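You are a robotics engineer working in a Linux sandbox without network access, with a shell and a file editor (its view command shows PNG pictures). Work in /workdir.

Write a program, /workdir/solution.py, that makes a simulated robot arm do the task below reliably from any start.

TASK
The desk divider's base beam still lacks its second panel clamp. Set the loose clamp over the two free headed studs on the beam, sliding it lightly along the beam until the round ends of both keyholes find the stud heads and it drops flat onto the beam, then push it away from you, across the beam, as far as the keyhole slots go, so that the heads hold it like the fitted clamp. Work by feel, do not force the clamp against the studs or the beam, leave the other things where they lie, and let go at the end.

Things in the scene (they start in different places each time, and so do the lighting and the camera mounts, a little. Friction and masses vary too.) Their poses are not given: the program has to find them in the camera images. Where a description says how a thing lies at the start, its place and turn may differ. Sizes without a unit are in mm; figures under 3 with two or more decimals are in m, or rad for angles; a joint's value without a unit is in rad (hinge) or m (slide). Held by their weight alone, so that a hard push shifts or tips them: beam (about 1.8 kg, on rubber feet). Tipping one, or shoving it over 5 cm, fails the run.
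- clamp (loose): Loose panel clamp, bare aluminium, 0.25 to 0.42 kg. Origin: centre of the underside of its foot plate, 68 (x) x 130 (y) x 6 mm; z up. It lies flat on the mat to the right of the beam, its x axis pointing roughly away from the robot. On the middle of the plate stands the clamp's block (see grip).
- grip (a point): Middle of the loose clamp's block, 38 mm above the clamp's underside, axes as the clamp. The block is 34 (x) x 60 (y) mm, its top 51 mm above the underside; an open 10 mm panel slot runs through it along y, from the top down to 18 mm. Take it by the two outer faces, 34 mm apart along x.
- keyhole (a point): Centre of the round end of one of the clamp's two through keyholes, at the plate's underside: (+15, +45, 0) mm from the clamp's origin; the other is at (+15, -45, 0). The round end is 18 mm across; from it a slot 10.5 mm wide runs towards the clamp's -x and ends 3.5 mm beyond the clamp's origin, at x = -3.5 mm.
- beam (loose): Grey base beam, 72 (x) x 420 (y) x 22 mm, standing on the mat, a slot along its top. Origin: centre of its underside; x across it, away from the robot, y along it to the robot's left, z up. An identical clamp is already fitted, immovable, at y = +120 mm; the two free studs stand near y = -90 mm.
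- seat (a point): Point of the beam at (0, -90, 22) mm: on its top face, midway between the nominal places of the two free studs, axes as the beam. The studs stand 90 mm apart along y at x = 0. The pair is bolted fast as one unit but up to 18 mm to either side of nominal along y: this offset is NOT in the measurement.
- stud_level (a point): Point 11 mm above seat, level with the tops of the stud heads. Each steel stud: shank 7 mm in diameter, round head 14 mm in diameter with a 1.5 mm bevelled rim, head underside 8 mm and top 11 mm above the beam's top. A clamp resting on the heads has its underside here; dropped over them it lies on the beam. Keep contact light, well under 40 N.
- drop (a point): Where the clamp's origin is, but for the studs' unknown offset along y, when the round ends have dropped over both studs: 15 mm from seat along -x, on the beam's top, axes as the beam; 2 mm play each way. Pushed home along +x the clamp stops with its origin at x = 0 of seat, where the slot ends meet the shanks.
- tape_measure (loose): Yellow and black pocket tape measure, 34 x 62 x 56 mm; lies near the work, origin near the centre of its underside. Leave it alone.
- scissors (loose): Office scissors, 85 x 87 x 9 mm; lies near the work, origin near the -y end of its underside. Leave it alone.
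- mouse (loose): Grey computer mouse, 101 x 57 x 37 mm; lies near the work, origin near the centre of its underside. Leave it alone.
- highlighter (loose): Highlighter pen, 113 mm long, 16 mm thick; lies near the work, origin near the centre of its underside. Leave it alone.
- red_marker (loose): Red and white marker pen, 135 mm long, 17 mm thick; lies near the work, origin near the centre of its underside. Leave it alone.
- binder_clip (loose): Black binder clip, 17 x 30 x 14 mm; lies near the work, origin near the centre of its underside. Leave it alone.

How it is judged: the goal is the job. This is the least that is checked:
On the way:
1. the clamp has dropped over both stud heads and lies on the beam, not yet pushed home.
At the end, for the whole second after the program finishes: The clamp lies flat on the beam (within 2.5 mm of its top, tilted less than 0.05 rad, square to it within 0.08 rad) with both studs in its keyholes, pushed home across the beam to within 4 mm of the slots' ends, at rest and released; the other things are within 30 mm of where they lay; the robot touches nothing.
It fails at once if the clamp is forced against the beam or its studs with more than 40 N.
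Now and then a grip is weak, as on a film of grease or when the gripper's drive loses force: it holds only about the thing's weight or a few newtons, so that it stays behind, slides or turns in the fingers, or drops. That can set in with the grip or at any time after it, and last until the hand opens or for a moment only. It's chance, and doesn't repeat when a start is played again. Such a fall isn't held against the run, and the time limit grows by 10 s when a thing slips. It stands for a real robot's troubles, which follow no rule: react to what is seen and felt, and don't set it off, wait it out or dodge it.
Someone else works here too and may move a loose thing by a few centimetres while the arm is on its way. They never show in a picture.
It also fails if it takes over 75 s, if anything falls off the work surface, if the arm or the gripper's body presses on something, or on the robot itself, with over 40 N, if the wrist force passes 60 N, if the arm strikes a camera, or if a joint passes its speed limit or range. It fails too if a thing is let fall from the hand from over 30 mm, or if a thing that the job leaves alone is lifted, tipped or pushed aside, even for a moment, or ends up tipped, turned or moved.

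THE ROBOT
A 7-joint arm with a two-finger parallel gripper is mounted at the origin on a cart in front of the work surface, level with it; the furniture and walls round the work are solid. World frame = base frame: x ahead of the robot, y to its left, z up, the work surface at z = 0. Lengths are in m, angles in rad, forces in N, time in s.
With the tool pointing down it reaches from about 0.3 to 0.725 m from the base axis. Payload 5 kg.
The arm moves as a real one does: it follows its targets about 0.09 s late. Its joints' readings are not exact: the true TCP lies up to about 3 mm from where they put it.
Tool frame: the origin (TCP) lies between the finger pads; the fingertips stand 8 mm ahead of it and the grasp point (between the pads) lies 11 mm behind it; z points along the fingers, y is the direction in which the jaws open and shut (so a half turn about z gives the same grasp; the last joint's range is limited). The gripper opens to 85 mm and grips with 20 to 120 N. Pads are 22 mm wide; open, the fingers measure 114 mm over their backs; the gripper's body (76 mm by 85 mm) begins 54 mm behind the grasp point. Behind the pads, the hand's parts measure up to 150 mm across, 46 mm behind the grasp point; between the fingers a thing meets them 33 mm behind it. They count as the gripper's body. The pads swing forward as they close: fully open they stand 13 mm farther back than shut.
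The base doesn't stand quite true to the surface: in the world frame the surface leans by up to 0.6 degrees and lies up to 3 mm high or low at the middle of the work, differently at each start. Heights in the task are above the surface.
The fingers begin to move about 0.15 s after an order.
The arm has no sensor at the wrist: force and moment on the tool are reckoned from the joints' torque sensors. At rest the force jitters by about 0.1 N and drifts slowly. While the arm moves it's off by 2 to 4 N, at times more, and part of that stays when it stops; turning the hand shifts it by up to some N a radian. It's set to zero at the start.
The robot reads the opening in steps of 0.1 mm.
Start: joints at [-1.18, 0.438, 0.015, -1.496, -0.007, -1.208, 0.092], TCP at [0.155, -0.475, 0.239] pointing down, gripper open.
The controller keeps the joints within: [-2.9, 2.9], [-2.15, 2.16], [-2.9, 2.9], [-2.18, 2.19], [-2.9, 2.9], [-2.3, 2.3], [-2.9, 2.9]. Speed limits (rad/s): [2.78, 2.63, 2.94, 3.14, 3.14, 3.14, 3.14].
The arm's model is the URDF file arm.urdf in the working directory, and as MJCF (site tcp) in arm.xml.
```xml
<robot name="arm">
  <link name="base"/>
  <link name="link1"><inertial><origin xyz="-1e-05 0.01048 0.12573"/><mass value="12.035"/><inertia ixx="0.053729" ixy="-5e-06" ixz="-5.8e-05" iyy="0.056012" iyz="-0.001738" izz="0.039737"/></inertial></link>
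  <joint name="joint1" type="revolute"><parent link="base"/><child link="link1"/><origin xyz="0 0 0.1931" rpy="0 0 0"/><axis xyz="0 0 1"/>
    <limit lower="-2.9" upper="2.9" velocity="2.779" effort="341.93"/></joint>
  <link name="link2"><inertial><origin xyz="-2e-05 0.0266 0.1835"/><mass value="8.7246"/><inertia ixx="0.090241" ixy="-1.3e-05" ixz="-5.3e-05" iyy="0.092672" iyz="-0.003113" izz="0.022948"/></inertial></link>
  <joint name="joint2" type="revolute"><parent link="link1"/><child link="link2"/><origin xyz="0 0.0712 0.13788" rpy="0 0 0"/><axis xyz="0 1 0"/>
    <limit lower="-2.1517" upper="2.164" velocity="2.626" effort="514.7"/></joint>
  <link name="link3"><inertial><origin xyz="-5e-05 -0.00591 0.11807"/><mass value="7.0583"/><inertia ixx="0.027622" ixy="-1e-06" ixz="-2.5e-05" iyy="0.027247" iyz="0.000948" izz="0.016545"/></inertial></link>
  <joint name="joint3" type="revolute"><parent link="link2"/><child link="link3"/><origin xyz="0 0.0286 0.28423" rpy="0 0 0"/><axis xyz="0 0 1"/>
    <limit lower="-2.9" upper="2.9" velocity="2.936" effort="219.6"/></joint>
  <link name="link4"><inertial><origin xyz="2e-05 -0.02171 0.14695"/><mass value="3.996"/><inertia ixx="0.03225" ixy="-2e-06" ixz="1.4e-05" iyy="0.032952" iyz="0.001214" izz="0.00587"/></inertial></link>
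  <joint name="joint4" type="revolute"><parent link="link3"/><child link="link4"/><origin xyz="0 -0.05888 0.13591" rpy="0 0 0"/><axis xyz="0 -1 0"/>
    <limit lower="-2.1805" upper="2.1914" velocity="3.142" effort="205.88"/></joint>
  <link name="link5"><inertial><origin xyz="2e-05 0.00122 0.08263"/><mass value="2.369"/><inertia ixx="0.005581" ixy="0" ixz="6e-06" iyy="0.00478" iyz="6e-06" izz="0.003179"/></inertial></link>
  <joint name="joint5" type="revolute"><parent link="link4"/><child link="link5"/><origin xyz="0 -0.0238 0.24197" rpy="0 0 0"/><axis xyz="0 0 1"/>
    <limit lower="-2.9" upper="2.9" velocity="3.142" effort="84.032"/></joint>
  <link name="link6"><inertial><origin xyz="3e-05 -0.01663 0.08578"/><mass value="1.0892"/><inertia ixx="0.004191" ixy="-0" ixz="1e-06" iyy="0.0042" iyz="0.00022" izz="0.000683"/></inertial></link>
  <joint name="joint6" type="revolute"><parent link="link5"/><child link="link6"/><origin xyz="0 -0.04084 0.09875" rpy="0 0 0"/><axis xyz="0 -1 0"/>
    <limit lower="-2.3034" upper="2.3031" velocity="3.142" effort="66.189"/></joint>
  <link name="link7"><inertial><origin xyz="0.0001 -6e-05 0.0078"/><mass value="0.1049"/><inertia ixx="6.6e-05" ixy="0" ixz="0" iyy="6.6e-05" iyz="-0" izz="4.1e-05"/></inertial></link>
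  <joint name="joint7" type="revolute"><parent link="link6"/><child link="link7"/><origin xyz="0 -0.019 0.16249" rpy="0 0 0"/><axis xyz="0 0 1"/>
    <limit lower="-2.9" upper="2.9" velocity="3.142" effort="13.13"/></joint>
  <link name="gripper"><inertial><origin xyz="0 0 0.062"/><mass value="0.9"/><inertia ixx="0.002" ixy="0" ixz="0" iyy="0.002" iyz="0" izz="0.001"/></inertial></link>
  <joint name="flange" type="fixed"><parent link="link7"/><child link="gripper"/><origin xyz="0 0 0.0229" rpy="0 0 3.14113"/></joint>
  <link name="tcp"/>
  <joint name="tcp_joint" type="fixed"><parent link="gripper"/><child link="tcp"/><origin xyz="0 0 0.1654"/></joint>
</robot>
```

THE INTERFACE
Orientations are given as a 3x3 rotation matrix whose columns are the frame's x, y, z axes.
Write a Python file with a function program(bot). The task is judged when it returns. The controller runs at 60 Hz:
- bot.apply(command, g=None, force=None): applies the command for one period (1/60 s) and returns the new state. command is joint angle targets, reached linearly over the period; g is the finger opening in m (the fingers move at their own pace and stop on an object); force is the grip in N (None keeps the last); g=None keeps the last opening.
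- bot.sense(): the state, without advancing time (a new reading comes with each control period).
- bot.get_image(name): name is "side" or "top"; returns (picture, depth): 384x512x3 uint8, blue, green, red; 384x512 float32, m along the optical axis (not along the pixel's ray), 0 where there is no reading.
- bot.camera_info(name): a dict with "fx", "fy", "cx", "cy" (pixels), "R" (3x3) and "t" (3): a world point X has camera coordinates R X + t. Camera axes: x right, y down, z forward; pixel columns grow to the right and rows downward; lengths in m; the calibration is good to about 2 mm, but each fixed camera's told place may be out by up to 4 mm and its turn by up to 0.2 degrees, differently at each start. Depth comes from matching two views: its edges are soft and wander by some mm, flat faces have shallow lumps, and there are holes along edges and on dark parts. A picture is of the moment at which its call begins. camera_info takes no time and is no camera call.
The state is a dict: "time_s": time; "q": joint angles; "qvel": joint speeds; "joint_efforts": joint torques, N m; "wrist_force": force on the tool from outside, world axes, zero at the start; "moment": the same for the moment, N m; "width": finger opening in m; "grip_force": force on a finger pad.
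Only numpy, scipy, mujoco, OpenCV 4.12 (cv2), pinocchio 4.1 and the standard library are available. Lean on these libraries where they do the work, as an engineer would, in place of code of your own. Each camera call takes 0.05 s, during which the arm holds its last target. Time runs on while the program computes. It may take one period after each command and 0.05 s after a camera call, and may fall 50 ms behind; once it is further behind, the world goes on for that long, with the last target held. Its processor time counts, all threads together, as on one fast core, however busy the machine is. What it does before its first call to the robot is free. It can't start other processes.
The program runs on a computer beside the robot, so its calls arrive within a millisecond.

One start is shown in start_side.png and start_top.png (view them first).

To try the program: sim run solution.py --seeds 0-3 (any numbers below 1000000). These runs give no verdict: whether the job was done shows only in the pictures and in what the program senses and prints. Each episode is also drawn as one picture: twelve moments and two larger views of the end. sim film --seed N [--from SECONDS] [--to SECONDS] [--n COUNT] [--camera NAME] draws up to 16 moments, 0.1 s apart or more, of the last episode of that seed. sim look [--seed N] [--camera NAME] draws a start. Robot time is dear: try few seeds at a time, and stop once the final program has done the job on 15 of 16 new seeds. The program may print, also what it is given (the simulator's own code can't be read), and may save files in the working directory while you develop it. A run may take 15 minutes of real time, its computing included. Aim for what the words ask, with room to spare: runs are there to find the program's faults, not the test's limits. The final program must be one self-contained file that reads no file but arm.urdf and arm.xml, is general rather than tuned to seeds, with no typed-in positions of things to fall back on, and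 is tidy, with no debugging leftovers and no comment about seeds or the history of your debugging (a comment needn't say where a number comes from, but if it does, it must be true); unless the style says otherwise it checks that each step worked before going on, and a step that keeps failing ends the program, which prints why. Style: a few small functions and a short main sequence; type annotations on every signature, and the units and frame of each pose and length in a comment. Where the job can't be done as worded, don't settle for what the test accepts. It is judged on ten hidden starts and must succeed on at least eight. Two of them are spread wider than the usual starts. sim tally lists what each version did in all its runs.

```bash
cd /workdir; ls -la; cat arm.xml; sim --help
```

View /workdir/start_side.png

View /workdir/start_top.png

```text
total 644
drwxr-xr-x  3 agent agent   4096 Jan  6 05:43 .
drwxr-xr-x 23 root  root    4096 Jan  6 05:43 ..
-rw-r--r--  1 agent agent   3484 Jan  1  1970 arm.urdf
-rw-r--r--  1 agent agent   2420 Jan  1  1970 arm.xml
drwxr-xr-x  2 agent agent   4096 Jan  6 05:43 pics
-rw-r--r--  1 agent agent 330466 Jan  1  1970 start_side.png
-rw-r--r--  1 agent agent 307024 Jan  1  1970 start_top.png
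<mujoco model="arm">
  <compiler angle="radian" eulerseq="XYZ"/>
  <worldbody>
    <body name="link1" pos="0 0 0.1931" euler="0 0 0">
      <joint name="joint1" axis="0 0 1" range="-2.9 2.9" armature="19.1"/>
      <inertial pos="-1e-05 0.01048 0.12573" mass="12.035" fullinertia="0.053729 0.056012 0.039737 -5e-06 -5.8e-05 -0.001738"/>
      <body name="link2" pos="0 0.0712 0.13788" euler="0 0 0">
        <joint name="joint2" axis="0 1 0" range="-2.1517 2.164" armature="32.9"/>
        <inertial pos="-2e-05 0.0266 0.1835" mass="8.7246" fullinertia="0.090241 0.092672 0.022948 -1.3e-05 -5.3e-05 -0.003113"/>
        <body name="link3" pos="0 0.0286 0.28423" euler="0 0 0">
          <joint name="joint3" axis="0 0 1" range="-2.9 2.9" armature="10.7"/>
          <inertial pos="-5e-05 -0.00591 0.11807" mass="7.0583" fullinertia="0.027622 0.027247 0.016545 -1e-06 -2.5e-05 0.000948"/>
          <body name="link4" pos="0 -0.05888 0.13591" euler="0 0 0">
            <joint name="joint4" axis="0 -1 0" range="-2.1805 2.1914" armature="6.31"/>
            <inertial pos="2e-05 -0.02171 0.14695" mass="3.996" fullinertia="0.03225 0.032952 0.00587 -2e-06 1.4e-05 0.001214"/>
            <body name="link5" pos="0 -0.0238 0.24197" euler="0 0 0">
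              <joint name="joint5" axis="0 0 1" range="-2.9 2.9" armature="0.652"/>
              <inertial pos="2e-05 0.00122 0.08263" mass="2.369" fullinertia="0.005581 0.00478 0.003179 0 6e-06 6e-06"/>
              <body name="link6" pos="0 -0.04084 0.09875" euler="0 0 0">
                <joint name="joint6" axis="0 -1 0" range="-2.3034 2.3031" armature="0.427"/>
                <inertial pos="3e-05 -0.01663 0.08578" mass="1.0892" fullinertia="0.004191 0.0042 0.000683 -0 1e-06 0.00022"/>
                <body name="link7" pos="0 -0.019 0.16249" euler="0 0 0">
                  <joint name="joint7" axis="0 0 1" range="-2.9 2.9" armature="0.0923"/>
                  <inertial pos="0.0001 -6e-05 0.0078" mass="0.1049" fullinertia="6.6e-05 6.6e-05 4.1e-05 0 0 -0"/>
                  <body name="gripper" pos="0 0 0.0229" euler="0 0 3.14113">
                    <inertial pos="0 0 0.062" mass="0.9" diaginertia="0.002 0.002 0.001"/>
                    <site name="tcp" pos="0 0 0.1654"/>
                  </body>
                </body>
              </body>
            </body>
          </body>
        </body>
      </body>
    </body>
  </worldbody>
</mujoco>usage: sim [-h] {run,look,film,tally} ...

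positional arguments:
  {run,look,film,tally}

options:
  -h, --help            show this help message and exit
```

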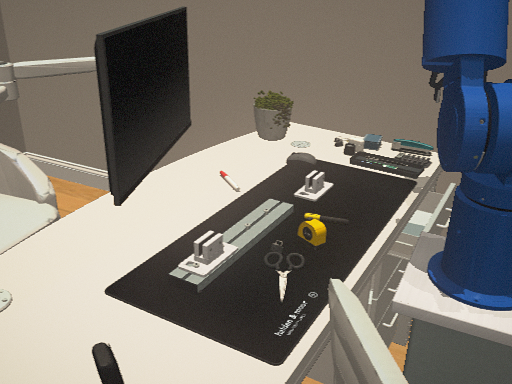

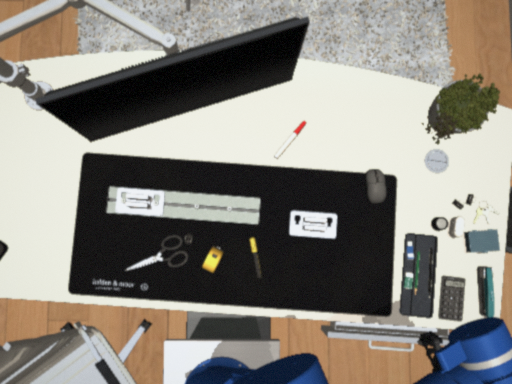

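```bash
cd /workdir; sim run --help; sim look --help; sim film --help; mkdir -p data; cat > cap.py <<'E'
import numpy as np, pickle, time, os
def program(bot):
    s=bot.sense(); print(s)
    d={'s':s}
    for n in ['top','side']:
        d[n]=[bot.get_image(n) for _ in range(4)]; d[n+'_i']=bot.camera_info(n); print(d[n+'_i'])
    k=len(os.listdir('/workdir/data'))
    pickle.dump(d,open(f'/workdir/data/c{k}_{time.time_ns()}.pkl','wb'))
E
sim run cap.py --seeds 0-5; ls data pics; nproc
```

```text
usage: sim run [-h] [--seeds SEEDS] [--film] program

positional arguments:
  program

options:
  -h, --help     show this help message and exit
  --seeds SEEDS
  --film
usage: sim look [-h] [--seed SEED] [--camera CAMERA]

options:
  -h, --help       show this help message and exit
  --seed SEED
  --camera CAMERA
usage: sim film [-h] [--seed SEED] [--from START] [--to STOP] [--n N]
                [--camera CAMERA]

options:
  -h, --help       show this help message and exit
  --seed SEED
  --from START
  --to STOP
  --n N
  --camera CAMERA
seed 0: ran (1.7 s)
  peaks (forces smoothed over 0.04 s; joint_speed as a share of its limit): {'wrist_N': 0.04, 'joint_speed': 0.0}
  printed:
    {'time_s': 0.0, 'q': array([-1.17970115,  0.43813224,  0.01509012, -1.49681233, -0.00671515,
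           -1.20801036,  0.09170742]), 'qvel': array([-0.00114535, -0.00051626, -0.00095083, -0.00010192,  0.00073273,
            0.00216174,  0.00034871]), 'joint_efforts': array([-1.86318383e-01, -5.20568823e+01, -3.40950422e+00,  2.61651140e+01,
           -1.11398663e+00, -3.99127743e-04,  6.75774999e-03]), 'wrist_force': array([0., 0., 0.]), 'moment': array([-0.00305119, -0.00197362, -0.00458947]), 'grip_force': 0.0, 'width': 0.08536}
    {'fx': 485.99475063607684, 'fy': 485.99475063607684, 'cx': 247.4354983847191, 'cy': 197.26017522028948, 'R': array([[ 0.00409431, -0.99998488, -0.00367185],
           [-0.99595194, -0.00374803, -0.08980917],
           [ 0.08979405,  0.00402469, -0.99595222]]), 't': array([-0.05267206,  0.53883112,  1.32265512])}
    {'fx': 515.387181099246, 'fy': 515.387181099246, 'cx': 264.0865143833954, 'cy': 189.4624165349739, 'R': array([[-0.90967132, -0.41498752, -0.016836  ],
           [-0.15257422,  0.37160219, -0.91576903],
           [ 0.38628902, -0.83048008, -0.40135225]]), 't': array([0.43883861, 0.16089874, 1.09126389])}
seed 1: ran (1.7 s)
  peaks (forces smoothed over 0.04 s; joint_speed as a share of its limit): {'wrist_N': 0.03, 'joint_speed': 0.0}
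  printed:
    {'time_s': 0.0, 'q': array([-1.1797056 ,  0.43813856,  0.01507853, -1.4968162 , -0.0067164 ,
           -1.20799682,  0.09169795]), 'qvel': array([-1.05837730e-03, -6.48047410e-05,  1.27859680e-03,  8.11414978e-04,
            7.12382409e-04,  8.21518113e-04,  5.04246633e-04]), 'joint_efforts': array([ 3.73092515e-01, -5.22040413e+01, -3.21139137e+00,  1.89526330e+01,
           -1.07695858e+00, -5.32429157e-03,  6.62926687e-03]), 'wrist_force': array([0., 0., 0.]), 'moment': array([ 0.00452894, -0.010362  ,  0.0030657 ]), 'grip_force': 0.0, 'width': 0.08536}
    {'fx': 485.99475063607684, 'fy': 485.99475063607684, 'cx': 247.4354983847191, 'cy': 197.26017522028948, 'R': array([[-0.01929566, -0.99978676,  0.0073564 ],
           [-0.99818921,  0.01884451, -0.0571243 ],
           [ 0.05697349, -0.00844533, -0.99833997]]), 't': array([-0.06074787,  0.50942663,  1.33319782])}
    {'fx': 515.387181099246, 'fy': 515.387181099246, 'cx': 264.0865143833954, 'cy': 189.4624165349739, 'R': array([[-9.16523003e-01, -3.99981976e-01,  5.72504740e-05],
           [-1.67802813e-01,  3.84375235e-01, -9.07798378e-01],
           [ 3.63080983e-01, -8.32027702e-01, -4.19406846e-01]]), 't': array([0.43752258, 0.15936644, 1.11013797])}
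seed 2: ran (1.7 s)
  peaks (forces smoothed over 0.04 s; joint_speed as a share of its limit): {'wrist_N': 0.02, 'joint_speed': 0.0}
  printed:
    {'time_s': 0.0, 'q': array([-1.17968762,  0.4381366 ,  0.01508752, -1.49681266, -0.00671847,
           -1.20799386,  0.09170111]), 'qvel': array([ 0.00070889,  0.00037978,  0.00077392, -0.00119124,  0.00029249,
            0.00049564,  0.00044912]), 'joint_efforts': array([-3.16702231e-01, -5.20238049e+01, -3.46195844e+00,  1.89757126e+01,
           -1.11948452e+00, -1.15907900e-03, -1.15268078e-03]), 'wrist_force': array([0., 0., 0.]), 'moment': array([ 0.0011406 ,  0.00595057, -0.0032409 ]), 'grip_force': 0.0, 'width': 0.08536}
    {'fx': 485.99475063607684, 'fy': 485.99475063607684, 'cx': 247.4354983847191, 'cy': 197.26017522028948, 'R': array([[-0.02903649, -0.99950823, -0.01183991],
           [-0.99571728,  0.0299624 , -0.0874606 ],
           [ 0.08777234,  0.00924965, -0.99609762]]), 't': array([-0.04788402,  0.52393415,  1.34561451])}
    {'fx': 515.387181099246, 'fy': 515.387181099246, 'cx': 264.0865143833954, 'cy': 189.4624165349739, 'R': array([[-0.90725811, -0.41970154, -0.02708015],
           [-0.15157791,  0.38636496, -0.90980561],
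           [ 0.39230964, -0.82132377, -0.41415023]]), 't': array([0.46827111, 0.15970392, 1.08576935])}
seed 3: ran (1.7 s)
  peaks (forces smoothed over 0.04 s; joint_speed as a share of its limit): {'wrist_N': 0.03, 'joint_speed': 0.0}
  printed:
    {'time_s': 0.0, 'q': array([-1.17968899,  0.43814034,  0.01508728, -1.49681113, -0.00670558,
           -1.20799811,  0.09170282]), 'qvel': array([ 1.24305952e-04,  6.21408397e-04, -4.23811726e-04, -1.99652262e-04,
            1.17700850e-04, -9.44250324e-04, -2.31032623e-05]), 'joint_efforts': array([-5.09965713e-01, -5.24317714e+01, -3.64029238e+00,  2.60669573e+01,
           -1.13398659e+00, -1.92884816e-02,  8.12799709e-03]), 'wrist_force': array([0., 0., 0.]), 'moment': array([-0.0030142 , -0.00419029, -0.00640768]), 'grip_force': 0.0, 'width': 0.08536}
    {'fx': 485.99475063607684, 'fy': 485.99475063607684, 'cx': 247.4354983847191, 'cy': 197.26017522028948, 'R': array([[-0.01251225, -0.99989302, -0.00757605],
           [-0.99647984,  0.01309693, -0.08280335],
           [ 0.08289371,  0.00651333, -0.99653711]]), 't': array([-0.05537748,  0.52004105,  1.34031142])}
    {'fx': 515.387181099246, 'fy': 515.387181099246, 'cx': 264.0865143833954, 'cy': 189.4624165349739, 'R': array([[-0.89382074, -0.44812832,  0.01629369],
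           [-0.19858223,  0.3629838 , -0.91038885],
           [ 0.40205668, -0.81696007, -0.41343278]]), 't': array([0.44628388, 0.16710983, 1.08499128])}
seed 4: ran (1.7 s)
  peaks (forces smoothed over 0.04 s; joint_speed as a share of its limit): {'wrist_N': 0.03, 'joint_speed': 0.0}
  printed:
    {'time_s': 0.0, 'q': array([-1.17970364,  0.43814024,  0.01508167, -1.49680773, -0.0067148 ,
           -1.2079992 ,  0.0916924 ]), 'qvel': array([-1.56787851e-04, -6.65647213e-04, -7.39622689e-04,  4.06807811e-04,
            6.18841270e-04, -4.51878956e-04,  2.95304540e-05]), 'joint_efforts': array([ 3.15520099e-01, -5.23400300e+01, -3.27464488e+00,  1.89242069e+01,
           -1.08962932e+00, -4.59812013e-03, -3.00038117e-03]), 'wrist_force': array([0., 0., 0.]), 'moment': array([ 0.01190173, -0.00854832,  0.0127811 ]), 'grip_force': 0.0, 'width': 0.08536}
    {'fx': 485.99475063607684, 'fy': 485.99475063607684, 'cx': 247.4354983847191, 'cy': 197.26017522028948, 'R': array([[-0.03151712, -0.99947168,  0.00793895],
           [-0.99578689,  0.03071464, -0.08640067],
           [ 0.08611118, -0.0106286 , -0.99622884]]), 't': array([-0.05615043,  0.54745313,  1.31809415])}
    {'fx': 515.387181099246, 'fy': 515.387181099246, 'cx': 264.0865143833954, 'cy': 189.4624165349739, 'R': array([[-0.89977687, -0.4353319 ,  0.02979476],
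           [-0.19962403,  0.34995705, -0.91524877],
           [ 0.3880101 , -0.82946742, -0.40178597]]), 't': array([0.44566953, 0.19802994, 1.10359974])}
seed 5: ran (1.7 s)
  peaks (forces smoothed over 0.04 s; joint_speed as a share of its limit): {'wrist_N': 0.03, 'joint_speed': 0.0}
  printed:
    {'time_s': 0.0, 'q': array([-1.1796924 ,  0.43812986,  0.015084  , -1.49682149, -0.00671152,
           -1.20800732,  0.09169064]), 'qvel': array([-0.00052453, -0.00100975,  0.00034947, -0.00010323,  0.00066022,
           -0.00119222, -0.00067232]), 'joint_efforts': array([-2.94783271e-01, -5.18943802e+01, -3.41217000e+00,  2.61944878e+01,
           -1.12155212e+00,  4.31791293e-03,  9.76966845e-03]), 'wrist_force': array([0., 0., 0.]), 'moment': array([-0.00100583,  0.0026923 ,  0.00431578]), 'grip_force': 0.0, 'width': 0.08536}
    {'fx': 485.99475063607684, 'fy': 485.99475063607684, 'cx': 247.4354983847191, 'cy': 197.26017522028948, 'R': array([[-0.01848854, -0.99980771, -0.00653578],
           [-0.99508404,  0.01903651, -0.09718725],
           [ 0.09729298,  0.0047068 , -0.99524465]]), 't': array([-0.05629648,  0.53006925,  1.34110775])}
    {'fx': 515.387181099246, 'fy': 515.387181099246, 'cx': 264.0865143833954, 'cy': 189.4624165349739, 'R': array([[-0.914372  , -0.40420484, -0.02328732],
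           [-0.15204976,  0.39612869, -0.90551805],
           [ 0.37523955, -0.82443951, -0.42366823]]), 't': array([0.45613103, 0.14347129, 1.08488636])}
6 run
data:
c0_1799214237531117762.pkl
c1_1799214237968454415.pkl
c2_1799214238326725342.pkl
c3_1799214238363317617.pkl
c4_1799214248390121148.pkl
c5_1799214248603131670.pkl

pics:
4
```

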